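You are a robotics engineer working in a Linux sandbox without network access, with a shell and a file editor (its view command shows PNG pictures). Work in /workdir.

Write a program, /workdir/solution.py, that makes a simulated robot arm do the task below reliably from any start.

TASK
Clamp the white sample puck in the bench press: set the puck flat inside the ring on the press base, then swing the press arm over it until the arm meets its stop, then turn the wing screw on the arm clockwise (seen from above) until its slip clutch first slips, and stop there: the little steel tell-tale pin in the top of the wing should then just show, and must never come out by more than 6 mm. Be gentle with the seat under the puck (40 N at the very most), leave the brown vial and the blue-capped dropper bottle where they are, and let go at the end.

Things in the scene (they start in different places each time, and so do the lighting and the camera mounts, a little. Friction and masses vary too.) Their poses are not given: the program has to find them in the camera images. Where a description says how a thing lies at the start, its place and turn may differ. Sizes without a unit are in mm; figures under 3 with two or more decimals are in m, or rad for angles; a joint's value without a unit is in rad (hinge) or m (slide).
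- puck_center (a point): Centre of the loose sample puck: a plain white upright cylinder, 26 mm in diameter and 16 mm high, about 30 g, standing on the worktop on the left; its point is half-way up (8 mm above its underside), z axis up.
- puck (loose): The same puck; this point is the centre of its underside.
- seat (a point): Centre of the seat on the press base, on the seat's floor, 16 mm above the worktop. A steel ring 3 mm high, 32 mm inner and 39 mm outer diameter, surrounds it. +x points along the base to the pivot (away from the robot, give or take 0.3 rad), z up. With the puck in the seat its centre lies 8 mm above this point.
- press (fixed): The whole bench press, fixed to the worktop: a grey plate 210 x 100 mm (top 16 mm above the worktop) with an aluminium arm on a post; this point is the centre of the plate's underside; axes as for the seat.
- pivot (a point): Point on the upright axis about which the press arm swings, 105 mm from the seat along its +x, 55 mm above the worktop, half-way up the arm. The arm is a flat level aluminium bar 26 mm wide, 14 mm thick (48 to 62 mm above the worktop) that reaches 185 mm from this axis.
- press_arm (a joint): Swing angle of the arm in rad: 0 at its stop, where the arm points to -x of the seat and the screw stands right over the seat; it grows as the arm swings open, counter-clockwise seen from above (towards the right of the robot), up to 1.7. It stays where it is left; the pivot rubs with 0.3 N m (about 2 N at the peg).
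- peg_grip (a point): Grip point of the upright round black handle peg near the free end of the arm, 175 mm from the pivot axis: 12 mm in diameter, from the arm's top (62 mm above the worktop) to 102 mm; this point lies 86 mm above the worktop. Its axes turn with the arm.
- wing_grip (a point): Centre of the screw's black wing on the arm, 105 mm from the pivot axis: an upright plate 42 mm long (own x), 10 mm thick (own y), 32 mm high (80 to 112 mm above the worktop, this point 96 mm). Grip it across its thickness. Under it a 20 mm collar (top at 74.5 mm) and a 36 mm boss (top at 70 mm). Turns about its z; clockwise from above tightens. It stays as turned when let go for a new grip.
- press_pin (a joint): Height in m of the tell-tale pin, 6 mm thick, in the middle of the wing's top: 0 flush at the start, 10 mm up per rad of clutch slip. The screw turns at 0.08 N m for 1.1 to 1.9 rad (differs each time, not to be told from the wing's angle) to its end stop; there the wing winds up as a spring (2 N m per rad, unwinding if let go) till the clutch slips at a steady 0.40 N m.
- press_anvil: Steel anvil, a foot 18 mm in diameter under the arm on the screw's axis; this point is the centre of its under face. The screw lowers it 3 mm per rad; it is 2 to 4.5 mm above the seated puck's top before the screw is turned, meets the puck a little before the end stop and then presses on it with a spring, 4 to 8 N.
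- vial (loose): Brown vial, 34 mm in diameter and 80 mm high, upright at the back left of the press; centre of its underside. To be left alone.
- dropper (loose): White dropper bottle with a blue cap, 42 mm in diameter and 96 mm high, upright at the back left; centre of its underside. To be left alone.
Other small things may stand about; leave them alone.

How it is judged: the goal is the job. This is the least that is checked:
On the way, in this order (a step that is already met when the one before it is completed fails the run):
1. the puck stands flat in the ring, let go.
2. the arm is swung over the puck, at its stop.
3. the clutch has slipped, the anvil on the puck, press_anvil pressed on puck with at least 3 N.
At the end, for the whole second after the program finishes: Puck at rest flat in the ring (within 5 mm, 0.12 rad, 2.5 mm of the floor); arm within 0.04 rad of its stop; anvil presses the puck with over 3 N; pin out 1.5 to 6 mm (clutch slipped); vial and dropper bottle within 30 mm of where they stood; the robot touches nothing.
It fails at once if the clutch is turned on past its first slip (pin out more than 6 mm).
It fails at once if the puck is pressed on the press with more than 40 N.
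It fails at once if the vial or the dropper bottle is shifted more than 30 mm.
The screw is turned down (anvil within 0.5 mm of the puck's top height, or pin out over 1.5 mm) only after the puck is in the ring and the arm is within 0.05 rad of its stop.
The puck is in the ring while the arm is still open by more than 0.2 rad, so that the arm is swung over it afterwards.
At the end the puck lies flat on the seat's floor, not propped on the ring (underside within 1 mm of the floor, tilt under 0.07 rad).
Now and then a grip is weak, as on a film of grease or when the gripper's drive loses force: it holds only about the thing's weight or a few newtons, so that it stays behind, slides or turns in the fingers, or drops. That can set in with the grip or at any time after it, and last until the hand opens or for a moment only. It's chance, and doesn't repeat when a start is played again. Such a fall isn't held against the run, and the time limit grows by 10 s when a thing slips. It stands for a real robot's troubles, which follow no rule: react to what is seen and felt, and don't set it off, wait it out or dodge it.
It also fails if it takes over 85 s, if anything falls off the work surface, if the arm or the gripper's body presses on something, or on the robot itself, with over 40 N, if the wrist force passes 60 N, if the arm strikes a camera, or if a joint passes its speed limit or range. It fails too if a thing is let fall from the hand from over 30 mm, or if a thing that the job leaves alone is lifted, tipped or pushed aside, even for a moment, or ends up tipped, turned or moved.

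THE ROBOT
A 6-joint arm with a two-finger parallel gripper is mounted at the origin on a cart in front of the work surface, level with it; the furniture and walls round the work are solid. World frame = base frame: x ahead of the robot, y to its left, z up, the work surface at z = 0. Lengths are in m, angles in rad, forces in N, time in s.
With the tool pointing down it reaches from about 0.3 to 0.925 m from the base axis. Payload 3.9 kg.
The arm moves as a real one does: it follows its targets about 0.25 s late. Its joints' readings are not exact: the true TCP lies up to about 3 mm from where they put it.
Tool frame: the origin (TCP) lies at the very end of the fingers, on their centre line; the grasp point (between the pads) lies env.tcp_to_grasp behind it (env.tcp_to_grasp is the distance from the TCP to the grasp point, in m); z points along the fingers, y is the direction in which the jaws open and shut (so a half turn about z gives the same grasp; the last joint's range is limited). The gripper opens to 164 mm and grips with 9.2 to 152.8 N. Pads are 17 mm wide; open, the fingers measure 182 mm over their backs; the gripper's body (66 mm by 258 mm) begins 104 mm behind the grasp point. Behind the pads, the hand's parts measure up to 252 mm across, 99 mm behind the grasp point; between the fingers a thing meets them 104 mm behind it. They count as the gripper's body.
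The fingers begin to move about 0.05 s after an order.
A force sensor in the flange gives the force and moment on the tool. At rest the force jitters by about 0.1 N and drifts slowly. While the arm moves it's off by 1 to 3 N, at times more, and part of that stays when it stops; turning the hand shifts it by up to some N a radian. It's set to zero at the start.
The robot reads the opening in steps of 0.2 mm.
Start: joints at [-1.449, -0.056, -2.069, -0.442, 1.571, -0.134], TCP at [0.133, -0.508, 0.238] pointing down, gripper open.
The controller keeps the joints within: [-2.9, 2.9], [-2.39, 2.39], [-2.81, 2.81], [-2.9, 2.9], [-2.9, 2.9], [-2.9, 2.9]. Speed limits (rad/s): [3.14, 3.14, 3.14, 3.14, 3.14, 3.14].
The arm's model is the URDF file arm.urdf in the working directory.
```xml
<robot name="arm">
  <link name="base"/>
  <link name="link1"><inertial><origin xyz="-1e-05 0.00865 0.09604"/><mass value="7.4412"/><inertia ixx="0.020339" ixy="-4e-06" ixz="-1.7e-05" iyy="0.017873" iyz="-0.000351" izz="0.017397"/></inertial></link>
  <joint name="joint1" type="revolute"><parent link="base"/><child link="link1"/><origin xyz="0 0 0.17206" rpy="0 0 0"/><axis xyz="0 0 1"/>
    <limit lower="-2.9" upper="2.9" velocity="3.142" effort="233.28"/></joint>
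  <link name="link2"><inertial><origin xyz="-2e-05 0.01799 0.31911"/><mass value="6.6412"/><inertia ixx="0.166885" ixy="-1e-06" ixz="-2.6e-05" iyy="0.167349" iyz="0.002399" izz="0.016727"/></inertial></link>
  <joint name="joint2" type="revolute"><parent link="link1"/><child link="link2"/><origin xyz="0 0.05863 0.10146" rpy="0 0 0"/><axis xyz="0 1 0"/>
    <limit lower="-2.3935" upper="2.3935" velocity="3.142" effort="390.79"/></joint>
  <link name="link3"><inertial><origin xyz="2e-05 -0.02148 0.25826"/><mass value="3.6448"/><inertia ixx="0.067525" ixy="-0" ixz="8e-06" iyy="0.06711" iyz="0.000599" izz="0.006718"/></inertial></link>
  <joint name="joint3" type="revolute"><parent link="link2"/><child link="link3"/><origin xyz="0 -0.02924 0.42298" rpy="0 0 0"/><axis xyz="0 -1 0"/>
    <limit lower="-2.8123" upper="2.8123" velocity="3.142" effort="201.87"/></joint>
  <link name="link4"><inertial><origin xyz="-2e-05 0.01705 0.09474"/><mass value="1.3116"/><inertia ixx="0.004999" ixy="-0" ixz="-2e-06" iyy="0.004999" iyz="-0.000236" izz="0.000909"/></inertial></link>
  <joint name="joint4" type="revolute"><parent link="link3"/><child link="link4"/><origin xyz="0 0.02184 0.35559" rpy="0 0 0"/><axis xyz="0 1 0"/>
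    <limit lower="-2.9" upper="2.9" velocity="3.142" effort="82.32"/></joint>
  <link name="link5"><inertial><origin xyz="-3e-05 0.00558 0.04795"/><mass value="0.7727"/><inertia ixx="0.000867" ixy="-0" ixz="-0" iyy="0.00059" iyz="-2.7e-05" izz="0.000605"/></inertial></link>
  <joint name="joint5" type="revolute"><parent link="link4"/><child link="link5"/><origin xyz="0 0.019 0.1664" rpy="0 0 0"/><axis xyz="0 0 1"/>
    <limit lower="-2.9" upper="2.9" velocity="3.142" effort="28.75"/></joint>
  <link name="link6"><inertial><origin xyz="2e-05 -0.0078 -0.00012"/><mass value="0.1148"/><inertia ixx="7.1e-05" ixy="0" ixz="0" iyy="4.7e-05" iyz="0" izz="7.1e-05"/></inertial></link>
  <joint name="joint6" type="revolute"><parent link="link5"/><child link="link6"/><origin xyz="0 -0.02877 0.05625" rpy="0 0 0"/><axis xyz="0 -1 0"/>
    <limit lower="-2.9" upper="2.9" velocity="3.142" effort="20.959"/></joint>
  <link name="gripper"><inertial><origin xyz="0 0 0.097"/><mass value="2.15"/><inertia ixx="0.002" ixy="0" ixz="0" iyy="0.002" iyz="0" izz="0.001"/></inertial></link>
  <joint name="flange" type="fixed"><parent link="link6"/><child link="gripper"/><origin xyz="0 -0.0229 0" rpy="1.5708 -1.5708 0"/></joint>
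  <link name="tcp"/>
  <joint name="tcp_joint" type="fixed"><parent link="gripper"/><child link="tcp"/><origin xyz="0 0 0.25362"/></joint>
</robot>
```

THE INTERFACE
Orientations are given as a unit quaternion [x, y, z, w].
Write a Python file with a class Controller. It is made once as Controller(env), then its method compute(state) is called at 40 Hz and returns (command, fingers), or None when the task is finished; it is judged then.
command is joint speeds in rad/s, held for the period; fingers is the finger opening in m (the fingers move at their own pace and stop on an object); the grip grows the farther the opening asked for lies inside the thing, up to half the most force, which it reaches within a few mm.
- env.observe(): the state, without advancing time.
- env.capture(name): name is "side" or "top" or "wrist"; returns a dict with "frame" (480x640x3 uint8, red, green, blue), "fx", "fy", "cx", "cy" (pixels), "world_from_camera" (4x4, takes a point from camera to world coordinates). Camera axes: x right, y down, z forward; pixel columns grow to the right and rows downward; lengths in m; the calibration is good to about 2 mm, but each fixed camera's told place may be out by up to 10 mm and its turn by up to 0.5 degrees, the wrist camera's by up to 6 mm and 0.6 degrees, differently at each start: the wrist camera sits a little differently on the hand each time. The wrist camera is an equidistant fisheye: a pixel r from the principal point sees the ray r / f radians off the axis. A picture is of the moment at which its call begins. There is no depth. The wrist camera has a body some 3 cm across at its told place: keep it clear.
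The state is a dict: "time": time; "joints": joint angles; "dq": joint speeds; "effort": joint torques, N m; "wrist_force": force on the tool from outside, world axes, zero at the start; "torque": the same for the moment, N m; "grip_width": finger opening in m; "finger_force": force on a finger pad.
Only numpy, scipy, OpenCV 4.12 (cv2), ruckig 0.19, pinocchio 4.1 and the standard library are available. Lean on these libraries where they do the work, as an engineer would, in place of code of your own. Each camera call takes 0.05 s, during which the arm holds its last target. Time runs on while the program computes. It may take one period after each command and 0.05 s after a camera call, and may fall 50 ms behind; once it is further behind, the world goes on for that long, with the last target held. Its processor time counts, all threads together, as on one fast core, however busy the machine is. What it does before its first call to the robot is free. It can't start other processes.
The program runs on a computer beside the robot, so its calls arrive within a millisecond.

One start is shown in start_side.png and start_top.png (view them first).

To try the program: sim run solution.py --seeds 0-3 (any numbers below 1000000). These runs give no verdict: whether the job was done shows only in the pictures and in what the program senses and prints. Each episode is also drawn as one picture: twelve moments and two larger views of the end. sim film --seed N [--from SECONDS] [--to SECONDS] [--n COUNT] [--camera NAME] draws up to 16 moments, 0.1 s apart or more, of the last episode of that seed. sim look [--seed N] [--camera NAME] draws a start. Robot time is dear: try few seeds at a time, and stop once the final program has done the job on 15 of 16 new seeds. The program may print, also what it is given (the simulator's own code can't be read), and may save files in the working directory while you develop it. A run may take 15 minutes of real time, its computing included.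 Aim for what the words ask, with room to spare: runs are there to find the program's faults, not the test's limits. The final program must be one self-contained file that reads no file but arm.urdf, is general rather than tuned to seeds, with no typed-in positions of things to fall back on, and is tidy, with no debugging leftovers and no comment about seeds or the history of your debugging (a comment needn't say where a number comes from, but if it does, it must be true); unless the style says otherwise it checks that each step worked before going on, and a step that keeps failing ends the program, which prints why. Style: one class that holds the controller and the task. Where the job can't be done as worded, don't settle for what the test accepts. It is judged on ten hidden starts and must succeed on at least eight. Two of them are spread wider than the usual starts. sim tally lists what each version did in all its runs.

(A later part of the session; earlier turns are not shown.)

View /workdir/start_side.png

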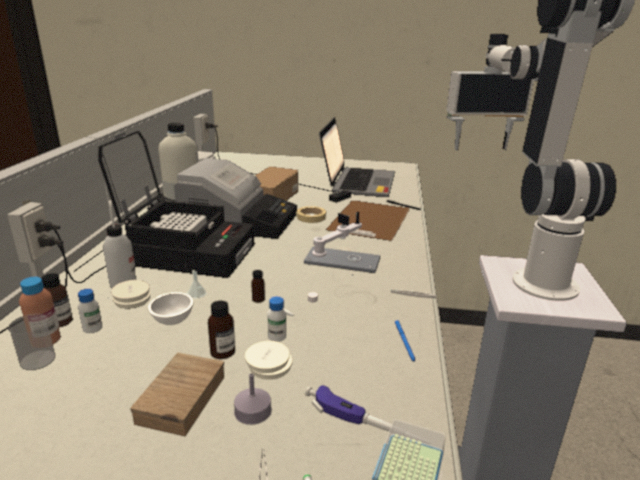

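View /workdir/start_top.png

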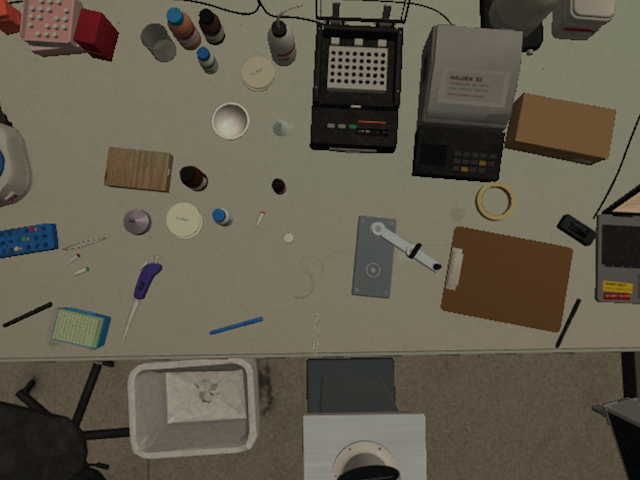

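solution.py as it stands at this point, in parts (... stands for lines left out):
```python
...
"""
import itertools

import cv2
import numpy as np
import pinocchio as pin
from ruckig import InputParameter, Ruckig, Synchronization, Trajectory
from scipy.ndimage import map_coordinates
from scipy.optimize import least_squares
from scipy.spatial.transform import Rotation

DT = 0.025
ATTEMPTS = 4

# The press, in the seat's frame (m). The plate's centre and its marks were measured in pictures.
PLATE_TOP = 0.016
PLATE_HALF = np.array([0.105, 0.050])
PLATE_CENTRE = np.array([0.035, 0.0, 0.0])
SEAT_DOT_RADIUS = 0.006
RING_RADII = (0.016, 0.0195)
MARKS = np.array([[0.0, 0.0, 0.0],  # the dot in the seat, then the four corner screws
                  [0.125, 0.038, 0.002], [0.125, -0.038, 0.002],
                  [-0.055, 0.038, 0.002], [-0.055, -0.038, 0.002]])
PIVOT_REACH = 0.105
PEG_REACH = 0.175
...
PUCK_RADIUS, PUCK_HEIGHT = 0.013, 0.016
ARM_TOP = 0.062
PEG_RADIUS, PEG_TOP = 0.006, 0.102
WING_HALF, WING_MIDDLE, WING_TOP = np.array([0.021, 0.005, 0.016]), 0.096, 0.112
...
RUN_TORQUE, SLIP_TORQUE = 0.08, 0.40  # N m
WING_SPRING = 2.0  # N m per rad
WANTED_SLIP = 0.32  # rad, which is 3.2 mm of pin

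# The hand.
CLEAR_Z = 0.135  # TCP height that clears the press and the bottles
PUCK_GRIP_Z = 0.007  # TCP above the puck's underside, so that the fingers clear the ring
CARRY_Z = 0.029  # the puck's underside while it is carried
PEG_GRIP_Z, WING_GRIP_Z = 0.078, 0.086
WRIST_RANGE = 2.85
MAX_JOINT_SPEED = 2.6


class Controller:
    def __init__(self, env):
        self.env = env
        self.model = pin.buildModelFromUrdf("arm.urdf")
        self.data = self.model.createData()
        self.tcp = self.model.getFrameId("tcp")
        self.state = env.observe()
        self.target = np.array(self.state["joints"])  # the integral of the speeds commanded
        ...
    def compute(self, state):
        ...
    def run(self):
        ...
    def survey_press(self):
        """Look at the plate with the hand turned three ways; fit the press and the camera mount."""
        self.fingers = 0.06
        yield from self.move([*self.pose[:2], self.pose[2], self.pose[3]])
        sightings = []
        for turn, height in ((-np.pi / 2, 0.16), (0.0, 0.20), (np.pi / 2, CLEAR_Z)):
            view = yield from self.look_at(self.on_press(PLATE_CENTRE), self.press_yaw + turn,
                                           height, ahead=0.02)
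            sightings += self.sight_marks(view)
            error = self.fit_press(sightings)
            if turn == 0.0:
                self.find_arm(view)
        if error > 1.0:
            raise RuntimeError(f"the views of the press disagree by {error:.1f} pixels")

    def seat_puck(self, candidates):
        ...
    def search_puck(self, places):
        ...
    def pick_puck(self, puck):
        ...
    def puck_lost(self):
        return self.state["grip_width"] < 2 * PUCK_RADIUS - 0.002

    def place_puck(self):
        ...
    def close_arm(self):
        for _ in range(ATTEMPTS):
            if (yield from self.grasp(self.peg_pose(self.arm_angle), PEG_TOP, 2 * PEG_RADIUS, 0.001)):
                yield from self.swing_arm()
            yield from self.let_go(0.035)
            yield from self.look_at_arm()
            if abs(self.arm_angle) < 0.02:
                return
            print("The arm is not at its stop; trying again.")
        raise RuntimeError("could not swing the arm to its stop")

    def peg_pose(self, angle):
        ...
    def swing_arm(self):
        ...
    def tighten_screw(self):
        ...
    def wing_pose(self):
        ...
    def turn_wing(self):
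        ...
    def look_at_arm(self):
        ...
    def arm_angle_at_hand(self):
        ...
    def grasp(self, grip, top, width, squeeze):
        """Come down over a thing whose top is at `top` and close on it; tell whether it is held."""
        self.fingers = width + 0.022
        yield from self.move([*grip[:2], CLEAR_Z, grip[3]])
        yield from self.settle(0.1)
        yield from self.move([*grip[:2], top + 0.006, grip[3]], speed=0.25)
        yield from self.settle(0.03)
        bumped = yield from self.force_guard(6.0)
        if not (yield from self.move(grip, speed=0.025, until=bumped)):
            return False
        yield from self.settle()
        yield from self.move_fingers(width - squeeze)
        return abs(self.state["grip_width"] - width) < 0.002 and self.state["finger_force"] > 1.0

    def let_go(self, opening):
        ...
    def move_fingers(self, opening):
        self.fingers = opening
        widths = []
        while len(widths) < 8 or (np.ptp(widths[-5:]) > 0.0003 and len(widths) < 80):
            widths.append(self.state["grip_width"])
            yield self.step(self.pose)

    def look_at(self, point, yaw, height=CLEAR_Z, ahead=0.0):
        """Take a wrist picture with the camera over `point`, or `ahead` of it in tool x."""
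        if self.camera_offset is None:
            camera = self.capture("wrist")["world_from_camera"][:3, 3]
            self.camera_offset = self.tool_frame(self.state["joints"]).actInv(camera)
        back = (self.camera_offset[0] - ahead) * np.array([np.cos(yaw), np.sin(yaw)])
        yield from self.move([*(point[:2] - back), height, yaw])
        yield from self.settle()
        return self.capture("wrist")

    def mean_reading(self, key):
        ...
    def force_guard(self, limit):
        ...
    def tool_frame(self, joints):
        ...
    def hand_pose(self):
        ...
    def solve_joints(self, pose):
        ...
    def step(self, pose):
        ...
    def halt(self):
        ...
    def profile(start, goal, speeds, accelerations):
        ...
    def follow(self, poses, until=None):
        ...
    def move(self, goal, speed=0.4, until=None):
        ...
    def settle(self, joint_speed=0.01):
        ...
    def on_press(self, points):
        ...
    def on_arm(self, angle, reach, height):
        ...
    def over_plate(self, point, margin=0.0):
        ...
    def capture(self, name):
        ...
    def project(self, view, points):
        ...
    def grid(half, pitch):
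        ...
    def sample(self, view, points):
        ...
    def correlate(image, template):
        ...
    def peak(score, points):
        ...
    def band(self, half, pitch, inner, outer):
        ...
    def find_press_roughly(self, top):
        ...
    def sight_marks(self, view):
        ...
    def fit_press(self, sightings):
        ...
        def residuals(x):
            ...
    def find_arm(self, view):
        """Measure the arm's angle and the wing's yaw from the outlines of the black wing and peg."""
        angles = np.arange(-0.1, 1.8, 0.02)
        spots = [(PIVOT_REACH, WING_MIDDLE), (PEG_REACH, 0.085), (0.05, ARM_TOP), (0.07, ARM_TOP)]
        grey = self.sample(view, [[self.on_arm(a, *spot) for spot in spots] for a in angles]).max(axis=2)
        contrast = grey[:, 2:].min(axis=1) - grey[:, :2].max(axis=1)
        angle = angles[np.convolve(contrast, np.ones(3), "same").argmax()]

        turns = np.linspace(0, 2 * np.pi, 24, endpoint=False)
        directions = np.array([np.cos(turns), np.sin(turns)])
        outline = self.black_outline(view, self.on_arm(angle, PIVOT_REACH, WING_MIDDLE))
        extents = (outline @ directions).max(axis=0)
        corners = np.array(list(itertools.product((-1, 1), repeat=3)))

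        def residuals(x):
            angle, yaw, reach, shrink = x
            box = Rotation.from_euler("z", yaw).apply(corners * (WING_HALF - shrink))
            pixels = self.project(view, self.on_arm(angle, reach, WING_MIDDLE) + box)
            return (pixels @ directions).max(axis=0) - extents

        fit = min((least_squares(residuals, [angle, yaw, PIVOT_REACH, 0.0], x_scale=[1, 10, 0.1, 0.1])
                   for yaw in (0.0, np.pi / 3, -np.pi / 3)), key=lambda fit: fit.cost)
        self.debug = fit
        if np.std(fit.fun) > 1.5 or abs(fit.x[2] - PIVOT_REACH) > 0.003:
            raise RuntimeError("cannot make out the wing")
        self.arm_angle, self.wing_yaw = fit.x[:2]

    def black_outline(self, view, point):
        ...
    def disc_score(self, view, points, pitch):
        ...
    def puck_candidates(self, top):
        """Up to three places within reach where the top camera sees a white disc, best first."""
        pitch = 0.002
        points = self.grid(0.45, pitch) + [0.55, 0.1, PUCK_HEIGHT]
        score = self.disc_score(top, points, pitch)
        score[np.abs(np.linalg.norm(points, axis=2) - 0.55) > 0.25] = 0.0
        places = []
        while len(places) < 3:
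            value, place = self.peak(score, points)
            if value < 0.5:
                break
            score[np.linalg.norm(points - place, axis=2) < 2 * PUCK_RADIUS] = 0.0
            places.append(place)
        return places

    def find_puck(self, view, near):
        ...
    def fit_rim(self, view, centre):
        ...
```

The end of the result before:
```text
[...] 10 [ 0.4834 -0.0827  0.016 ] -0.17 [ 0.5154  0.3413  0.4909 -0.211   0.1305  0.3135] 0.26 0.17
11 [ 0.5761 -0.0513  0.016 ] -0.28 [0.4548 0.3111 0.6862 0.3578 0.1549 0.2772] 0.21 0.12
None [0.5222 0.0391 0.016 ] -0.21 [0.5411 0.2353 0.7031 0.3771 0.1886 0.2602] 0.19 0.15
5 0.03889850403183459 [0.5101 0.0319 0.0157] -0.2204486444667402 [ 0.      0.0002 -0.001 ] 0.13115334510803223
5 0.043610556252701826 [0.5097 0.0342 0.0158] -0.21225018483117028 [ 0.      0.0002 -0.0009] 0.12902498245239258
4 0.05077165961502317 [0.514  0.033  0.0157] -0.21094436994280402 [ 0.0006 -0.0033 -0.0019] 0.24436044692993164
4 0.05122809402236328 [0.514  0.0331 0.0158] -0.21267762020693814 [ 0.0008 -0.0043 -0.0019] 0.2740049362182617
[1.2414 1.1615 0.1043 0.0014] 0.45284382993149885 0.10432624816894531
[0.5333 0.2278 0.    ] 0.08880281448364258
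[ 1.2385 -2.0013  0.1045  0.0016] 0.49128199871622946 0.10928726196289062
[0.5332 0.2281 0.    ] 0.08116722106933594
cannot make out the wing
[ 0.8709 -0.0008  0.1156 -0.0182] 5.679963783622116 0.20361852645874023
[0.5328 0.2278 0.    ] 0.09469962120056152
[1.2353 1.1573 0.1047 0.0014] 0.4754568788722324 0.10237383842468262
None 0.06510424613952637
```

```bash
cd /workdir; python3 - <<'E'
s=open('solution.py').read()
s=s.replace("        score[np.abs(np.linalg.norm(points, axis=2) - 0.55) > 0.25] = 0.0\n","        score[(points[..., 0] < 0.3) | (np.linalg.norm(points, axis=2) > 0.85)] = 0.0\n")
s=s.replace("        yield from self.move([*self.pose[:2], self.pose[2], self.pose[3]])\n","")
s=s.replace("from scipy.ndimage import map_coordinates\n","").replace("        self.debug = fit\n","")
open('solution.py','w').write(s)
E
cat > dev/wrap.py <<'E'

import pickle as _pk, time as _t, os as _os
_Base = Controller
class Controller(_Base):
    def __init__(s, env):
        s.log=[]; s.views=[]; s.ph=None
        super().__init__(env)
    def phase(s):
        g=s.task; n=[]
        while g is not None and hasattr(g,'gi_code'):
            n.append(g.gi_code.co_name); g=g.gi_yieldfrom
        return '/'.join(n[1:])
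    def capture(s,name):
        v=super().capture(name); s.views.append(dict({k:x for k,x in v.items() if k!='image'},t=s.state['time'],mount=s.mount.copy(),seat=s.seat,yaw=s.press_yaw,pose=s.hand_pose())); return v
    def find_arm(s,v):
        r=super().find_arm(v); print('  %.1f arm %.4f wing %.3f slip %.3f'%(s.state['time'],s.arm_angle,s.wing_yaw,s.slip)); return r
    def find_puck(s,v,n):
        p=super().find_puck(v,n); print('  %.1f puck'%s.state['time'],None if p is None else (p.round(4),((p-s.seat)[:2]*1000).round(1))); return p
    def fit_press(s,si):
        e=super().fit_press(si); print('  press',len(si),'%.2f'%e,s.seat.round(4),'%.3f'%s.press_yaw,(s.mount[:3,3]*1000).round(1)); return e
    def compute(s,st):
        r=None
        try:
            r=super().compute(st)
            s.log.append(dict(st,pose=s.pose.copy(),hand=s.hand_pose(),g=s.fingers,ph=s.phase(),slip=s.slip))
        finally:
            if r is None:
                f='dev/r_%d.pkl'%(_t.time()*1000%1e9); print(f); _pk.dump((s.log,s.views),open(f,'wb'))
        return r
E
cat > dev/run.sh <<'E'
cd /workdir; cat solution.py dev/wrap.py > dev/logged.py; sim run dev/logged.py --seeds $1
E
bash dev/run.sh 2
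```

```text
seed 2: ran (35.58 s, 0.06 s of it while the program computed)
  peaks (forces smoothed over 0.04 s; joint_speed as a share of its limit): {'wrist_N': 2.54, 'joint_speed': 0.62}
  printed:
      press 5 0.03 [0.514  0.0386 0.0159] -0.220 [-0.   0.1 -0.6]
      press 10 0.05 [0.5145 0.0334 0.0158] -0.220 [-0.6 -3.3 -1.5]
      4.7 arm 1.2362 wing 1.133 slip 0.000
      press 15 0.08 [0.5142 0.0335 0.0158] -0.220 [ 2.9 -3.8 -1.7]
      8.2 puck (array([0.5334, 0.2287, 0.    ]), array([ 19.3, 195.2]))
      14.7 puck (array([0.5347, 0.2284, 0.    ]), array([ 20.6, 194.9]))
    The puck is not in the ring; trying again.
      21.2 puck (array([0.536 , 0.2281, 0.    ]), array([ 21.9, 194.6]))
    The puck is not in the ring; trying again.
      27.7 puck (array([0.5373, 0.2279, 0.    ]), array([ 23.2, 194.3]))
    The puck is not in the ring; trying again.
      34.2 puck (array([0.5386, 0.2276, 0.    ]), array([ 24.5, 194.1]))
    The puck is not in the ring; trying again.
    Stopped: could not set the puck in the ring
    dev/r_216125860.pkl
seed 2 drawn, picture: /workdir/pics/film_3_2.png
1 run
```

```bash
cd /workdir; cat > dev/show.py <<'E'
import pickle,glob,sys,os,numpy as np
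np.set_printoptions(precision=4,suppress=True,linewidth=200)
f=sys.argv[1] if sys.argv[1]!='-' else max(glob.glob('dev/r_*'),key=os.path.getmtime)
log,views=pickle.load(open(f,'rb'))
if len(sys.argv)==2:
    p=None
    for l in log:
        if l['ph']!=p:p=l['ph'];print('%.2f'%l['time'],p,l['hand'],l['wrist_force'].round(1),'w %.1f ff %.1f'%(l['grip_width']*1e3,l['finger_force']))
else:
  a,b,k=map(float,sys.argv[2:5])
  for l in log[::int(k)]:
    if a<=l['time']<=b:print('%.2f'%l['time'],l['ph'][-28:],l['hand'],((l['pose']-l['hand'])*1e3).round(1),l['wrist_force'].round(1),'tz %.3f w %.1f/%.1f ff %.1f q6 %.2f'%(l['torque'][2],l['grip_width']*1e3,l['g']*1e3,l['finger_force'],l['joints'][5]))
E
python3 dev/show.py - 8 13.5 3
```

```text
8.03 k/search_puck/look_at/settle [0.5238 0.1524 0.1356 1.3512] [-0.8  2.2 -0.6 -0.1] [-3.3  2.7  0.2] tz 0.024 w 59.9/60.0 ff 0.0 q6 -1.20
8.11 k/search_puck/look_at/settle [0.5237 0.1534 0.1356 1.351 ] [-0.7  1.2 -0.6  0.2] [-3.2  2.8  0.7] tz 0.016 w 59.9/60.0 ff 0.0 q6 -1.20
8.18 /pick_puck/grasp/move/follow [0.5237 0.1539 0.1356 1.3509] [-0.6  0.7 -0.6  0.3] [-3.6  2.3  0.4] tz 0.022 w 59.9/48.0 ff 0.0 q6 -1.19
8.31 /pick_puck/grasp/move/follow [0.5237 0.1543 0.1356 1.3509] [-0.4  1.6 -0.6  0.3] [-3.7  2.7 -0. ] tz 0.019 w 58.9/48.0 ff 0.0 q6 -1.19
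8.38 /pick_puck/grasp/move/follow [0.5236 0.1545 0.1356 1.3509] [ 0.4  7.1 -0.6  0.2] [-3.8  2.3  0.4] tz 0.022 w 51.6/48.0 ff 0.0 q6 -1.19
8.46 /pick_puck/grasp/move/follow [0.5237 0.1551 0.1356 1.3509] [ 1.9 17.6 -0.6  0.2] [-2.8  1.7 -0.2] tz 0.022 w 48.8/48.0 ff 0.0 q6 -1.19
8.53 /pick_puck/grasp/move/follow [0.5241 0.1576 0.1356 1.3508] [ 3.7 30.4 -0.6  0.4] [-3.6  1.2  0.1] tz 0.022 w 48.1/48.0 ff 0.0 q6 -1.19
8.61 /pick_puck/grasp/move/follow [0.5249 0.1633 0.1356 1.3506] [ 5.1 40.7 -0.6  0.5] [-3.6  0.5 -0.5] tz 0.017 w 47.9/48.0 ff 0.0 q6 -1.18
8.68 /pick_puck/grasp/move/follow [0.5264 0.1726 0.1356 1.3506] [ 5.5 44.8 -0.6  0.6] [-3.5  1.6 -0.2] tz 0.021 w 47.9/48.0 ff 0.0 q6 -1.16
8.76 /pick_puck/grasp/move/follow [0.5282 0.1846 0.1357 1.3508] [ 4.8 40.9 -0.7  0.4] [-3.3  2.  -0.9] tz 0.018 w 47.9/48.0 ff 0.0 q6 -1.14
8.83 /pick_puck/grasp/move/follow [0.5301 0.1975 0.1357 1.3512] [ 3.3 31.  -0.7 -0. ] [-3.9  2.6  0.7] tz 0.026 w 47.9/48.0 ff 0.0 q6 -1.12
8.91 /pick_puck/grasp/move/follow [0.5316 0.2089 0.1357 1.3516] [ 1.9 19.8 -0.7 -0.4] [-3.5  3.3 -0.3] tz 0.011 w 47.9/48.0 ff 0.0 q6 -1.10
8.98 _puck/pick_puck/grasp/settle [0.5326 0.2174 0.1356 1.3519] [ 0.9 11.3 -0.6 -0.7] [-3.5  3.7  0.3] tz 0.024 w 47.9/48.0 ff 0.0 q6 -1.09
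9.06 /pick_puck/grasp/move/follow [0.5331 0.2226 0.1356 1.3519] [ 0.3  6.1 -0.6 -0.8] [-3.6  3.3  0.3] tz 0.014 w 47.9/48.0 ff 0.0 q6 -1.08
9.13 /pick_puck/grasp/move/follow [0.5335 0.2255 0.1355 1.3517] [-0.   3.2 -1.9 -0.5] [-3.8  2.5 -0.4] tz 0.016 w 47.9/48.0 ff 0.0 q6 -1.07
9.21 /pick_puck/grasp/move/follow [0.5337 0.2271 0.1355 1.3514] [-0.3  1.6 -7.5 -0.3] [-3.7  2.2 -0.4] tz 0.008 w 47.9/48.0 ff 0.0 q6 -1.07
9.28 /pick_puck/grasp/move/follow [0.5336 0.2278 0.1348 1.3512] [ -0.2   0.9 -18.1  -0. ] [-4.2  1.6 -0.5] tz 0.014 w 47.9/48.0 ff 0.0 q6 -1.07
9.36 /pick_puck/grasp/move/follow [0.5347 0.2285 0.1333 1.3511] [ -1.2   0.2 -32.8   0.1] [-3.1  2.9  2.5] tz 0.012 w 47.9/48.0 ff 0.0 q6 -1.07
9.43 /pick_puck/grasp/move/follow [0.5352 0.2289 0.128  1.351 ] [ -1.8  -0.2 -46.1   0.1] [-3.   3.1  2.9] tz 0.010 w 47.9/48.0 ff 0.0 q6 -1.07
9.51 /pick_puck/grasp/move/follow [0.5353 0.229  0.1181 1.351 ] [ -1.9  -0.3 -54.9   0.2] [-4.1  1.6  1.2] tz 0.024 w 47.9/48.0 ff 0.0 q6 -1.07
9.58 /pick_puck/grasp/move/follow [0.5355 0.2292 0.1046 1.351 ] [ -2.1  -0.4 -59.    0.2] [-2.9  2.9  0.6] tz 0.031 w 47.9/48.0 ff 0.0 q6 -1.07
9.66 /pick_puck/grasp/move/follow [0.5357 0.2292 0.0888 1.3509] [ -2.3  -0.5 -56.4   0.2] [-2.6  2.1  0.8] tz 0.015 w 47.9/48.0 ff 0.0 q6 -1.07
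9.73 /pick_puck/grasp/move/follow [0.5357 0.2292 0.072  1.3509] [ -2.2  -0.5 -47.3   0.3] [-3.2  2.1 -0.8] tz 0.023 w 47.9/48.0 ff 0.0 q6 -1.07
9.81 /pick_puck/grasp/move/follow [0.5354 0.2291 0.0562 1.3509] [ -2.   -0.4 -34.    0.3] [-3.6  2.4 -1.6] tz 0.018 w 47.9/48.0 ff 0.0 q6 -1.07
9.88 /pick_puck/grasp/move/follow [0.535  0.229  0.0433 1.3509] [ -1.6  -0.3 -21.3   0.3] [-3.6  2.6 -2.4] tz 0.015 w 47.9/48.0 ff 0.0 q6 -1.07
9.96 _puck/pick_puck/grasp/settle [0.5346 0.2289 0.0342 1.3509] [ -1.2  -0.2 -12.2   0.3] [-3.7  2.  -1.4] tz 0.020 w 47.9/48.0 ff 0.0 q6 -1.07
10.03 _puck/pick_puck/grasp/settle [0.5345 0.2289 0.0289 1.3509] [-1.  -0.2 -6.9  0.3] [-3.9  3.4  0. ] tz 0.027 w 47.9/48.0 ff 0.0 q6 -1.07
10.11 _puck/pick_puck/grasp/settle [0.5345 0.2289 0.0261 1.3509] [-1.  -0.2 -4.1  0.3] [-3.3  2.5 -0.9] tz 0.022 w 47.9/48.0 ff 0.0 q6 -1.07
10.18 _puck/pick_puck/grasp/settle [0.5344 0.2289 0.0246 1.351 ] [-1.  -0.2 -2.6  0.2] [-3.7  2.2 -0.5] tz 0.021 w 47.9/48.0 ff 0.0 q6 -1.07
10.26 asp/force_guard/mean_reading [0.5344 0.2289 0.0238 1.351 ] [-1.  -0.2 -1.8  0.1] [-3.5  2.2 -0.3] tz 0.023 w 47.9/48.0 ff 0.0 q6 -1.07
10.33 asp/force_guard/mean_reading [0.5343 0.229  0.0233 1.3511] [-0.9 -0.2 -1.3  0.1] [-3.3  2.6 -0.3] tz 0.025 w 47.9/48.0 ff 0.0 q6 -1.07
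10.41 /pick_puck/grasp/move/follow [0.5343 0.229  0.0231 1.3511] [-0.8 -0.2 -1.1  0.1] [-3.4  2.6 -0.1] tz 0.022 w 47.9/48.0 ff 0.0 q6 -1.07
10.48 /pick_puck/grasp/move/follow [0.5342 0.2289 0.0229 1.3511] [-0.8 -0.2 -2.   0. ] [-3.5  2.4 -0.5] tz 0.019 w 47.9/48.0 ff 0.0 q6 -1.07
10.56 /pick_puck/grasp/move/follow [0.5342 0.2289 0.0227 1.3511] [-0.7 -0.2 -3.7  0. ] [-3.5  2.5 -0.1] tz 0.016 w 47.9/48.0 ff 0.0 q6 -1.07
10.63 /pick_puck/grasp/move/follow [0.5342 0.2289 0.0223 1.3511] [-0.7 -0.2 -5.2  0. ] [-3.5  2.4 -0.5] tz 0.029 w 47.9/48.0 ff 0.0 q6 -1.07
10.71 /pick_puck/grasp/move/follow [0.5341 0.2289 0.0213 1.3511] [-0.7 -0.2 -6.   0. ] [-2.6  3.2  0.1] tz 0.026 w 47.9/48.0 ff 0.0 q6 -1.07
10.78 /pick_puck/grasp/move/follow [0.5341 0.2289 0.0199 1.3511] [-0.7 -0.2 -6.5  0. ] [-3.3  2.7  0.1] tz 0.016 w 47.9/48.0 ff 0.0 q6 -1.07
10.86 /pick_puck/grasp/move/follow [0.5341 0.2289 0.0183 1.3511] [-0.6 -0.2 -6.7  0. ] [-3.8  2.4  0.5] tz 0.026 w 47.9/48.0 ff 0.0 q6 -1.07
10.93 /pick_puck/grasp/move/follow [0.534  0.2289 0.0165 1.3511] [-0.6 -0.2 -6.9  0. ] [-3.5  2.1 -0.2] tz 0.023 w 47.9/48.0 ff 0.0 q6 -1.07
11.01 /pick_puck/grasp/move/follow [0.534  0.2289 0.0147 1.3511] [-0.6 -0.2 -6.9  0. ] [-3.3  1.8  0.4] tz 0.009 w 47.9/48.0 ff 0.0 q6 -1.07
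11.08 /pick_puck/grasp/move/follow [0.534  0.2289 0.0129 1.3511] [-0.6 -0.2 -5.9  0. ] [-3.3  2.4  0.5] tz 0.022 w 47.9/48.0 ff 0.0 q6 -1.07
11.16 _puck/pick_puck/grasp/settle [0.534  0.2289 0.011  1.3511] [-0.6 -0.2 -4.   0. ] [-3.3  3.1  0.3] tz 0.028 w 47.9/48.0 ff 0.0 q6 -1.07
11.23 _puck/pick_puck/grasp/settle [0.534  0.2289 0.0095 1.3511] [-0.5 -0.2 -2.5  0. ] [-3.9  2.7  0.3] tz 0.019 w 47.9/48.0 ff 0.0 q6 -1.07
11.31 _puck/pick_puck/grasp/settle [0.534  0.2289 0.0086 1.3511] [-0.5 -0.2 -1.6  0. ] [-3.7  2.6  0.9] tz 0.016 w 47.9/48.0 ff 0.0 q6 -1.07
11.38 _puck/pick_puck/grasp/settle [0.534  0.2289 0.0081 1.3511] [-0.6 -0.2 -1.1  0. ] [-3.7  2.3  0.5] tz 0.019 w 47.9/48.0 ff 0.0 q6 -1.07
11.46 pick_puck/grasp/move_fingers [0.534  0.2289 0.0078 1.3511] [-0.6 -0.2 -0.8  0. ] [-4.   2.6  0.8] tz 0.023 w 47.9/23.0 ff 0.0 q6 -1.07
11.53 pick_puck/grasp/move_fingers [0.534  0.2289 0.0077 1.3511] [-0.6 -0.2 -0.7  0. ] [-3.8  2.4  0.5] tz 0.007 w 46.9/23.0 ff 0.0 q6 -1.07
11.61 pick_puck/grasp/move_fingers [0.5341 0.2289 0.0076 1.3511] [-0.6 -0.2 -0.6  0. ] [-4.   2.7  0.6] tz 0.013 w 38.7/23.0 ff 0.0 q6 -1.07
11.68 pick_puck/grasp/move_fingers [0.5341 0.2289 0.0076 1.3511] [-0.6 -0.2 -0.6  0. ] [-3.8  2.3  0.4] tz 0.026 w 28.5/23.0 ff 0.0 q6 -1.07
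11.76 pick_puck/grasp/move_fingers [0.5341 0.2289 0.0076 1.3511] [-0.6 -0.2 -0.6  0. ] [-3.6  2.4  0.8] tz 0.004 w 24.2/23.0 ff 15.9 q6 -1.07
11.83 pick_puck/grasp/move_fingers [0.5341 0.2289 0.0076 1.3511] [-0.6 -0.2 -0.6  0. ] [-3.8  2.2  1.1] tz 0.015 w 23.8/23.0 ff 31.1 q6 -1.07
11.91 seat_puck/let_go/settle [0.5341 0.2289 0.0076 1.3511] [-0.6 -0.2 -0.6  0. ] [-3.8  2.5  1.1] tz 0.015 w 23.8/23.0 ff 32.3 q6 -1.07
11.98 seat_puck/let_go/settle [0.5341 0.2289 0.0076 1.3511] [-0.6 -0.2 -0.6  0. ] [-3.9  2.3  1.4] tz 0.014 w 23.8/23.0 ff 32.3 q6 -1.07
12.06 eat_puck/let_go/move_fingers [0.5341 0.2289 0.0076 1.3511] [-0.6 -0.2 -0.6  0. ] [-4.   2.2  1.4] tz 0.021 w 23.8/45.0 ff 32.3 q6 -1.07
12.13 eat_puck/let_go/move_fingers [0.5341 0.2289 0.0075 1.3511] [-0.6 -0.2 -0.5  0. ] [-3.7  2.5  0.5] tz 0.016 w 29.7/45.0 ff 0.0 q6 -1.07
12.21 eat_puck/let_go/move_fingers [0.534  0.2289 0.0075 1.3511] [-0.6 -0.2 -0.5  0. ] [-3.5  2.5  0.4] tz 0.018 w 39.8/45.0 ff 0.0 q6 -1.07
12.28 eat_puck/let_go/move_fingers [0.534  0.2289 0.0075 1.3511] [-0.6 -0.2 -0.5  0. ] [-3.6  2.5  0.6] tz 0.021 w 43.9/45.0 ff 0.0 q6 -1.07
12.36 eat_puck/let_go/move_fingers [0.534  0.2289 0.0075 1.3511] [-0.6 -0.2 -0.5  0. ] [-3.7  2.6  0.5] tz 0.016 w 44.7/45.0 ff 0.0 q6 -1.07
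12.43 eat_puck/let_go/move_fingers [0.534  0.2289 0.0075 1.3511] [-0.6 -0.2 -0.5  0. ] [-3.8  2.3  0.7] tz 0.028 w 44.9/45.0 ff 0.0 q6 -1.07
12.51 seat_puck/let_go/move/follow [0.534  0.2289 0.0075 1.3511] [-0.6 -0.2  0.1  0. ] [-3.7  2.5  0.7] tz 0.019 w 44.9/45.0 ff 0.0 q6 -1.07
12.58 seat_puck/let_go/move/follow [0.534  0.2289 0.0075 1.3511] [-0.6 -0.2  4.   0. ] [-3.7  2.4  0.6] tz 0.015 w 44.9/45.0 ff 0.0 q6 -1.07
12.66 seat_puck/let_go/move/follow [0.534  0.2289 0.0075 1.3511] [-0.6 -0.2 13.3  0. ] [-3.3  2.5  0.2] tz 0.020 w 44.9/45.0 ff 0.0 q6 -1.07
12.73 seat_puck/let_go/move/follow [0.5335 0.2287 0.0085 1.3511] [-0.  -0.  27.1  0. ] [-2.8  2.5 -0.8] tz 0.029 w 44.9/45.0 ff 0.0 q6 -1.07
12.81 seat_puck/let_go/move/follow [0.5325 0.2285 0.0124 1.3511] [ 0.9  0.3 41.5  0. ] [-4.4  2.6 -1.5] tz 0.014 w 44.9/45.0 ff 0.0 q6 -1.07
12.88 seat_puck/let_go/move/follow [0.5326 0.2285 0.0207 1.3511] [ 0.8  0.2 51.9  0. ] [-3.4  3.7 -2. ] tz 0.033 w 44.9/45.0 ff 0.0 q6 -1.07
12.96 seat_puck/let_go/move/follow [0.533  0.2286 0.033  1.3511] [ 0.4  0.1 58.4  0. ] [-2.9  2.8 -1.2] tz 0.036 w 44.9/45.0 ff 0.0 q6 -1.07
13.03 seat_puck/let_go/move/follow [0.5335 0.2287 0.048  1.3511] [-0.  -0.  61.2  0. ] [-3.5  3.3 -1.7] tz 0.033 w 44.9/45.0 ff 0.0 q6 -1.07
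13.11 seat_puck/let_go/move/follow [0.5339 0.2289 0.0647 1.3511] [-0.5 -0.1 58.5  0. ] [-3.   2.6 -0.5] tz 0.014 w 44.9/45.0 ff 0.0 q6 -1.07
13.18 seat_puck/let_go/move/follow [0.5342 0.229  0.082  1.3511] [-0.8 -0.2 49.6  0. ] [-3.4  2.3 -1. ] tz 0.025 w 44.9/45.0 ff 0.0 q6 -1.07
13.26 seat_puck/let_go/move/follow [0.5345 0.229  0.0984 1.3511] [-1.  -0.3 36.3  0. ] [-3.8  4.5  1.3] tz 0.024 w 44.9/45.0 ff 0.0 q6 -1.07
13.33 seat_puck/let_go/move/follow [0.5345 0.229  0.1121 1.3511] [-1.1 -0.3 22.9  0. ] [-3.3  2.6  0.7] tz 0.008 w 44.9/45.0 ff 0.0 q6 -1.07
13.41 seat_puck/let_go/settle [0.5343 0.229  0.1218 1.3511] [-0.9 -0.3 13.2  0. ] [-3.8  2.2  0.8] tz 0.008 w 44.9/45.0 ff 0.0 q6 -1.07
13.48 seat_puck/let_go/settle [0.534  0.2289 0.1278 1.3511] [-0.6 -0.2  7.2  0. ] [-4.   2.9  0.9] tz 0.030 w 44.9/45.0 ff 0.0 q6 -1.07
```

```bash
cd /workdir; python3 - <<'E'
s=open('solution.py').read()
def R(a,b):
    global s
    assert s.count(a)==1,a
    s=s.replace(a,b)
R('''        for turn, height in ((-np.pi / 2, 0.16), (0.0, 0.20), (np.pi / 2, CLEAR_Z)):
            view = yield from self.look_at(self.on_press(PLATE_CENTRE), self.press_yaw + turn,
                                           height, ahead=0.02)
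''','''        for spot, turn, height in SURVEY_VIEWS:
            view = yield from self.look_at(self.on_press(spot), self.press_yaw + turn, height)
''')
R('''pixels")

    def seat''','''pixels")
        yield from self.settle(0.001)
        self.target = np.array(self.state["joints"])  # takes out the joints' standing error

    def seat''')
R('''MAX_JOINT_SPEED = 2.6
''','''MAX_JOINT_SPEED = 2.6
# The camera's place in the seat's frame, the hand's turn and the TCP's height for the survey.
SURVEY_VIEWS = (((0.10, -0.04, 0.0), -np.pi / 2, 0.16), ((0.05, -0.06, 0.0), 0.0, 0.19),
                ((-0.04, 0.03, 0.0), np.pi / 2, CLEAR_Z))
''')
R("height=CLEAR_Z, ahead=0.0):","height=CLEAR_Z):")
R("over `point`, or `ahead` of it in tool x.","over `point`.")
R("(self.camera_offset[0] - ahead) *","self.camera_offset[0] *")
R('''return self.state["grip_width"] < 2 * PUCK_RADIUS - 0.002''','''return self.state["grip_width"] < self.fingers + 0.0005 and self.state["finger_force"] < 1.0''')
R('''return abs(self.state["grip_width"] - width) < 0.002 and self.state["finger_force"] > 1.0''','''return self.fingers + 0.0003 < self.state["grip_width"] < width + 0.002''')
R("2 * PEG_RADIUS, 0.001)","2 * PEG_RADIUS, 0.002)")
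open('solution.py','w').write(s)
E
bash dev/run.sh 2; python3 dev/show.py -
```

```text
seed 2: ran (53.52 s, 0.09 s of it while the program computed)
  peaks (forces smoothed over 0.04 s; joint_speed as a share of its limit): {'wrist_N': 31.78, 'joint_speed': 0.63}
  printed:
      press 4 0.07 [0.5145 0.0396 0.0158] -0.220 [-0.   0.2 -0.7]
      press 9 0.04 [0.5151 0.0337 0.0157] -0.219 [-0.6 -3.4 -1.9]
      4.7 arm 1.2366 wing 1.153 slip 0.000
      press 13 0.08 [0.514  0.033  0.0157] -0.207 [ 0.9 -1.9 -1.9]
      8.3 puck (array([0.533 , 0.2286, 0.    ]), array([ 19.1, 195.5]))
      20.4 puck (array([0.5146, 0.0329, 0.016 ]), array([ 0.6, -0.1]))
      29.5 arm 0.3099 wing 0.231 slip 0.000
    The arm is not at its stop; trying again.
      39.4 arm -0.0012 wing -0.079 slip 0.000
      52.2 arm -0.0075 wing -1.675 slip 0.311
    Done: the puck is clamped.
    dev/r_216275160.pkl
seed 2 drawn, picture: /workdir/pics/film_4_2.png
1 run
0.00 survey_press/look_at/move/follow [ 0.1328 -0.5075  0.2379 -1.315 ] [0. 0. 0.] w 164.1 ff 0.0
2.14 survey_press/look_at/settle [ 0.6099  0.0354  0.1645 -1.761 ] [ 0.9  0.6 -0. ] w 59.9 ff 0.0
2.67 survey_press/look_at/move/follow [ 0.6291  0.0594  0.1608 -1.7809] [-1.  -1.5 -0.6] w 59.9 ff 0.0
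4.09 survey_press/look_at/settle [ 0.481  -0.007   0.1896 -0.32  ] [-0.1  1.2  0.2] w 59.9 ff 0.0
4.67 survey_press/look_at/move/follow [ 0.4702 -0.0117  0.1906 -0.2206] [0.9 2.9 0.8] w 59.9 ff 0.0
6.09 survey_press/look_at/settle [ 0.4652 -0.01    0.1395  1.2448] [-3.7  3.2 -0.2] w 59.9 ff 0.0
6.64 survey_press/settle [ 0.4651 -0.0092  0.1357  1.3501] [-4.   2.5  0. ] w 59.9 ff 0.0
6.94 seat_puck/search_puck/look_at/move/follow [ 0.4651 -0.0091  0.1356  1.3514] [-3.6  2.6 -0. ] w 59.9 ff 0.0
7.89 seat_puck/search_puck/look_at/settle [0.5169 0.1322 0.135  1.3632] [-3.2  3.5  0.2] w 59.9 ff 0.0
8.34 seat_puck/pick_puck/grasp/move/follow [0.5239 0.1537 0.135  1.3634] [-4.   2.6 -0.2] w 59.9 ff 0.0
9.09 seat_puck/pick_puck/grasp/settle [0.5314 0.2118 0.135  1.3641] [-3.6  3.7  0.2] w 47.9 ff 0.0
9.22 seat_puck/pick_puck/grasp/move/follow [0.5324 0.2223 0.135  1.3643] [-3.4  3.1 -0.8] w 47.9 ff 0.0
10.07 seat_puck/pick_puck/grasp/settle [0.5339 0.2287 0.0393 1.3633] [-3.5  2.5 -1. ] w 47.9 ff 0.0
10.42 seat_puck/pick_puck/grasp/force_guard/mean_reading [0.5334 0.2286 0.0233 1.3634] [-3.7  2.6  0.1] w 47.9 ff 0.0
10.57 seat_puck/pick_puck/grasp/move/follow [0.5333 0.2286 0.0225 1.3635] [-3.7  2.4 -0.2] w 47.9 ff 0.0
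11.29 seat_puck/pick_puck/grasp/settle [0.533  0.2286 0.0111 1.3635] [-3.7  3.1  1. ] w 47.9 ff 0.0
11.62 seat_puck/pick_puck/grasp/move_fingers [0.533  0.2286 0.0073 1.3635] [-3.8  2.7 -0. ] w 47.9 ff 0.0
12.07 seat_puck/pick_puck/move/follow [0.5331 0.2286 0.007  1.3635] [-3.8  2.2  0.9] w 23.8 ff 33.5
12.74 seat_puck/pick_puck/settle [0.5329 0.2285 0.0279 1.3635] [-3.2  3.  -0. ] w 23.8 ff 33.6
12.94 seat_puck/place_puck/move/follow [0.5331 0.2286 0.0343 1.3635] [-3.8  2.3 -0.1] w 23.8 ff 33.6
14.27 seat_puck/place_puck/settle [0.5161 0.0493 0.0361 1.3628] [-4.2  2.1 -0.9] w 23.8 ff 33.6
14.69 seat_puck/place_puck/force_guard/mean_reading [0.514  0.0336 0.036  1.3638] [-3.1  3.3 -0.3] w 23.8 ff 33.5
14.84 seat_puck/place_puck/move/follow [0.514  0.0333 0.036  1.3638] [-3.4  3.2 -0.6] w 23.8 ff 33.5
17.69 seat_puck/let_go/settle [0.514  0.033  0.0231 1.3636] [-4.4  2.6  3.2] w 23.8 ff 33.6
17.79 seat_puck/let_go/move_fingers [0.5145 0.033  0.0231 1.3636] [-5.4  2.8  6.9] w 23.8 ff 33.6
18.24 seat_puck/let_go/move/follow [0.5137 0.0331 0.0226 1.3637] [-3.2  3.2  0.5] w 44.9 ff 0.0
19.07 seat_puck/let_go/settle [0.5149 0.033  0.1143 1.3637] [-4.3  2.5  0.7] w 44.9 ff 0.0
19.27 seat_puck/search_puck/look_at/move/follow [0.5141 0.033  0.1306 1.3637] [-3.6  2.5  0.6] w 44.9 ff 0.0
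19.99 seat_puck/search_puck/look_at/settle [ 0.5011 -0.0311  0.1351  1.3631] [-3.9  0.8 -0.5] w 44.9 ff 0.0
20.42 close_arm/grasp/move/follow [ 0.4972 -0.0473  0.135   1.3637] [-3.8  2.8 -0.5] w 44.9 ff 0.0
21.22 close_arm/grasp/settle [ 0.5209 -0.1197  0.1353  1.0986] [-3.4  3.   0.1] w 34.0 ff 0.0
21.39 close_arm/grasp/move/follow [ 0.525  -0.1338  0.135   1.0471] [-2.5  2.4 -0.5] w 34.0 ff 0.0
21.89 close_arm/grasp/settle [ 0.5268 -0.1385  0.1184  1.0298] [-2.   2.   0.1] w 34.0 ff 0.0
22.19 close_arm/grasp/force_guard/mean_reading [ 0.5266 -0.1386  0.1089  1.0294] [-2.9  3.6  0.2] w 34.0 ff 0.0
22.34 close_arm/grasp/move/follow [ 0.5266 -0.1386  0.1084  1.0294] [-2.5  3.3  0.4] w 34.0 ff 0.0
23.67 close_arm/grasp/settle [ 0.5265 -0.1385  0.0822  1.0294] [-3.   3.2  0.2] w 34.0 ff 0.0
23.99 close_arm/grasp/move_fingers [ 0.5265 -0.1385  0.0783  1.0294] [-3.   3.2  0.8] w 34.0 ff 0.0
24.44 close_arm/swing_arm/force_guard/mean_reading [ 0.5265 -0.1385  0.078   1.0294] [-3.9  3.3  2.3] w 10.7 ff 31.2
24.59 close_arm/swing_arm/follow [ 0.5265 -0.1385  0.078   1.0294] [-4.4  3.4  3.3] w 10.7 ff 31.2
27.12 close_arm/let_go/settle [ 0.4429 -0.0133  0.0781  0.128 ] [-17.9  -1.1  23.2] w 10.7 ff 31.3
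27.24 close_arm/let_go/move_fingers [ 0.442  -0.0052  0.0781  0.0817] [-16.9   3.2  23.5] w 10.7 ff 31.3
27.72 close_arm/let_go/move/follow [ 0.4424 -0.0129  0.0778  0.1259] [-0.6  3.3  0.4] w 34.9 ff 0.0
28.34 close_arm/let_go/settle [ 0.4435 -0.0134  0.1179  0.1279] [-0.4  2.5  1.2] w 35.1 ff 0.0
28.54 close_arm/look_at_arm/look_at/move/follow [ 0.4432 -0.0134  0.1313  0.128 ] [-0.3  2.6  0.2] w 35.1 ff 0.0
29.09 close_arm/look_at_arm/look_at/settle [ 0.4191 -0.0162  0.1458  0.1281] [-1.2  2.  -0.2] w 35.1 ff 0.0
29.54 close_arm/grasp/move/follow [ 0.4064 -0.0174  0.1499  0.1281] [-1.1  3.   0.2] w 35.1 ff 0.0
30.14 close_arm/grasp/settle [ 0.4297 -0.0106  0.1398  0.1107] [-0.6  3.4  0.1] w 34.0 ff 0.0
30.32 close_arm/grasp/move/follow [ 0.4389 -0.0077  0.136   0.1047] [-0.4  2.8 -0.2] w 34.0 ff 0.0
30.82 close_arm/grasp/settle [ 0.4434 -0.0067  0.1188  0.1028] [-0.4  2.3 -0.3] w 34.0 ff 0.0
31.17 close_arm/grasp/force_guard/mean_reading [ 0.4429 -0.0065  0.1088  0.1027] [-0.7  2.4  0. ] w 34.0 ff 0.0
31.32 close_arm/grasp/move/follow [ 0.4428 -0.0065  0.1083  0.1028] [-0.6  2.4  0.2] w 34.0 ff 0.0
32.64 close_arm/grasp/settle [ 0.4427 -0.0065  0.0822  0.1028] [-1.2  2.8 -0.1] w 34.0 ff 0.0
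33.04 close_arm/grasp/move_fingers [ 0.4427 -0.0065  0.0782  0.1028] [-0.8  3.1  0.6] w 34.0 ff 0.0
33.49 close_arm/swing_arm/force_guard/mean_reading [ 0.4426 -0.0064  0.078   0.1028] [-2.2  3.8  2.1] w 10.7 ff 31.3
33.64 close_arm/swing_arm/follow [ 0.4426 -0.0064  0.078   0.1028] [-2.   4.   2.1] w 10.7 ff 31.3
34.87 close_arm/swing_arm/settle [ 0.4438  0.0387  0.078  -0.1609] [0.3 0.1 3.7] w 10.7 ff 31.3
35.27 close_arm/swing_arm/force_guard/mean_reading [ 0.4445  0.0428  0.078  -0.1815] [-0.5  0.4  4.3] w 10.7 ff 31.3
35.42 close_arm/swing_arm/follow [ 0.4446  0.043   0.078  -0.1821] [-0.9  0.3  4.1] w 10.7 ff 31.3
36.99 close_arm/let_go/settle [ 0.4456  0.0484  0.078  -0.2145] [-3.6 -2.9  7.2] w 10.7 ff 31.4
37.09 close_arm/let_go/move_fingers [ 0.4456  0.0484  0.0779 -0.2168] [-4.9 -3.6  9. ] w 10.7 ff 31.4
37.57 close_arm/let_go/move/follow [ 0.4455  0.0491  0.0777 -0.2138] [-0.1  2.3  0.3] w 34.9 ff 0.0
38.19 close_arm/let_go/settle [ 0.4461  0.0484  0.1178 -0.2144] [ 0.1  2.6 -0.3] w 35.1 ff 0.0
38.39 close_arm/look_at_arm/look_at/move/follow [ 0.4458  0.0484  0.1312 -0.2144] [-0.4  2.4  0.1] w 35.1 ff 0.0
38.94 close_arm/look_at_arm/look_at/settle [ 0.4219  0.0533  0.1458 -0.2146] [-0.3  2.1  0.2] w 35.1 ff 0.0
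39.42 tighten_screw/grasp/move/follow [ 0.4092  0.0563  0.1499 -0.2144] [-0.3  1.4 -0.3] w 35.1 ff 0.0
40.27 tighten_screw/grasp/settle [ 0.4944  0.0381  0.138  -0.103 ] [ 0.8  2.1 -0.6] w 32.1 ff 0.0
40.47 tighten_screw/grasp/move/follow [ 0.5096  0.0344  0.1354 -0.0836] [-0.8  2.7 -0.4] w 32.1 ff 0.0
40.89 tighten_screw/grasp/settle [ 0.5147  0.0332  0.1269 -0.0788] [-0.5  3.1 -0.2] w 32.1 ff 0.0
41.19 tighten_screw/grasp/force_guard/mean_reading [ 0.5141  0.0331  0.1189 -0.0788] [-0.5  1.9  0.4] w 32.1 ff 0.0
41.34 tighten_screw/grasp/move/follow [ 0.5141  0.0331  0.1183 -0.0788] [-0.2  2.1  0.3] w 32.1 ff 0.0
42.74 tighten_screw/grasp/settle [ 0.514   0.0331  0.0903 -0.0787] [-0.8  2.5  0.1] w 32.1 ff 0.0
43.09 tighten_screw/grasp/move_fingers [ 0.514   0.0331  0.0863 -0.0788] [-1.   2.   0.3] w 32.1 ff 0.0
43.47 tighten_screw/turn_wing/mean_reading [ 0.514   0.0333  0.0861 -0.0788] [-1.7  2.5  1.4] w 9.6 ff 76.4
43.62 tighten_screw/turn_wing [ 0.514   0.0333  0.086  -0.0788] [-1.8  2.8  1.9] w 9.6 ff 76.4
48.17 tighten_screw/turn_wing/settle [ 0.514   0.0332  0.086  -1.8919] [-3.4  0.3  4.3] w 9.6 ff 76.5
48.44 tighten_screw/turn_wing/mean_reading [ 0.514   0.0332  0.086  -1.8997] [-3.2  0.5  4.1] w 9.6 ff 76.5
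48.59 tighten_screw/turn_wing/move/follow [ 0.514   0.0332  0.086  -1.9004] [-3.2  0.4  4. ] w 9.6 ff 76.5
49.14 tighten_screw/turn_wing/settle [ 0.514   0.0332  0.086  -1.7733] [-3.2  1.8  3.7] w 9.6 ff 76.4
49.67 tighten_screw/let_go/settle [ 0.514   0.0332  0.086  -1.7019] [-3.1  1.4  3.7] w 9.6 ff 76.4
49.77 tighten_screw/let_go/move_fingers [ 0.514   0.0332  0.086  -1.7013] [-3.1  1.4  3.6] w 9.6 ff 76.4
50.24 tighten_screw/let_go/move/follow [ 0.5139  0.0328  0.0858 -1.7007] [-0.3 -1.1 -0. ] w 34.9 ff 0.0
50.84 tighten_screw/let_go/settle [ 0.514   0.0331  0.1197 -1.7007] [-0.2 -0.7 -0.3] w 35.1 ff 0.0
50.99 tighten_screw/look_at_arm/look_at/move/follow [ 0.514   0.0331  0.13   -1.7007] [-0.8 -0.6  0.9] w 35.1 ff 0.0
51.74 tighten_screw/look_at_arm/look_at/settle [ 0.5034  0.1035  0.147  -1.7001] [-1.2  0.7 -0.1] w 35.1 ff 0.0
52.17  [ 0.5003  0.1198  0.1498 -1.7008] [ 0.4 -0.6  0.3] w 35.1 ff 0.0
```

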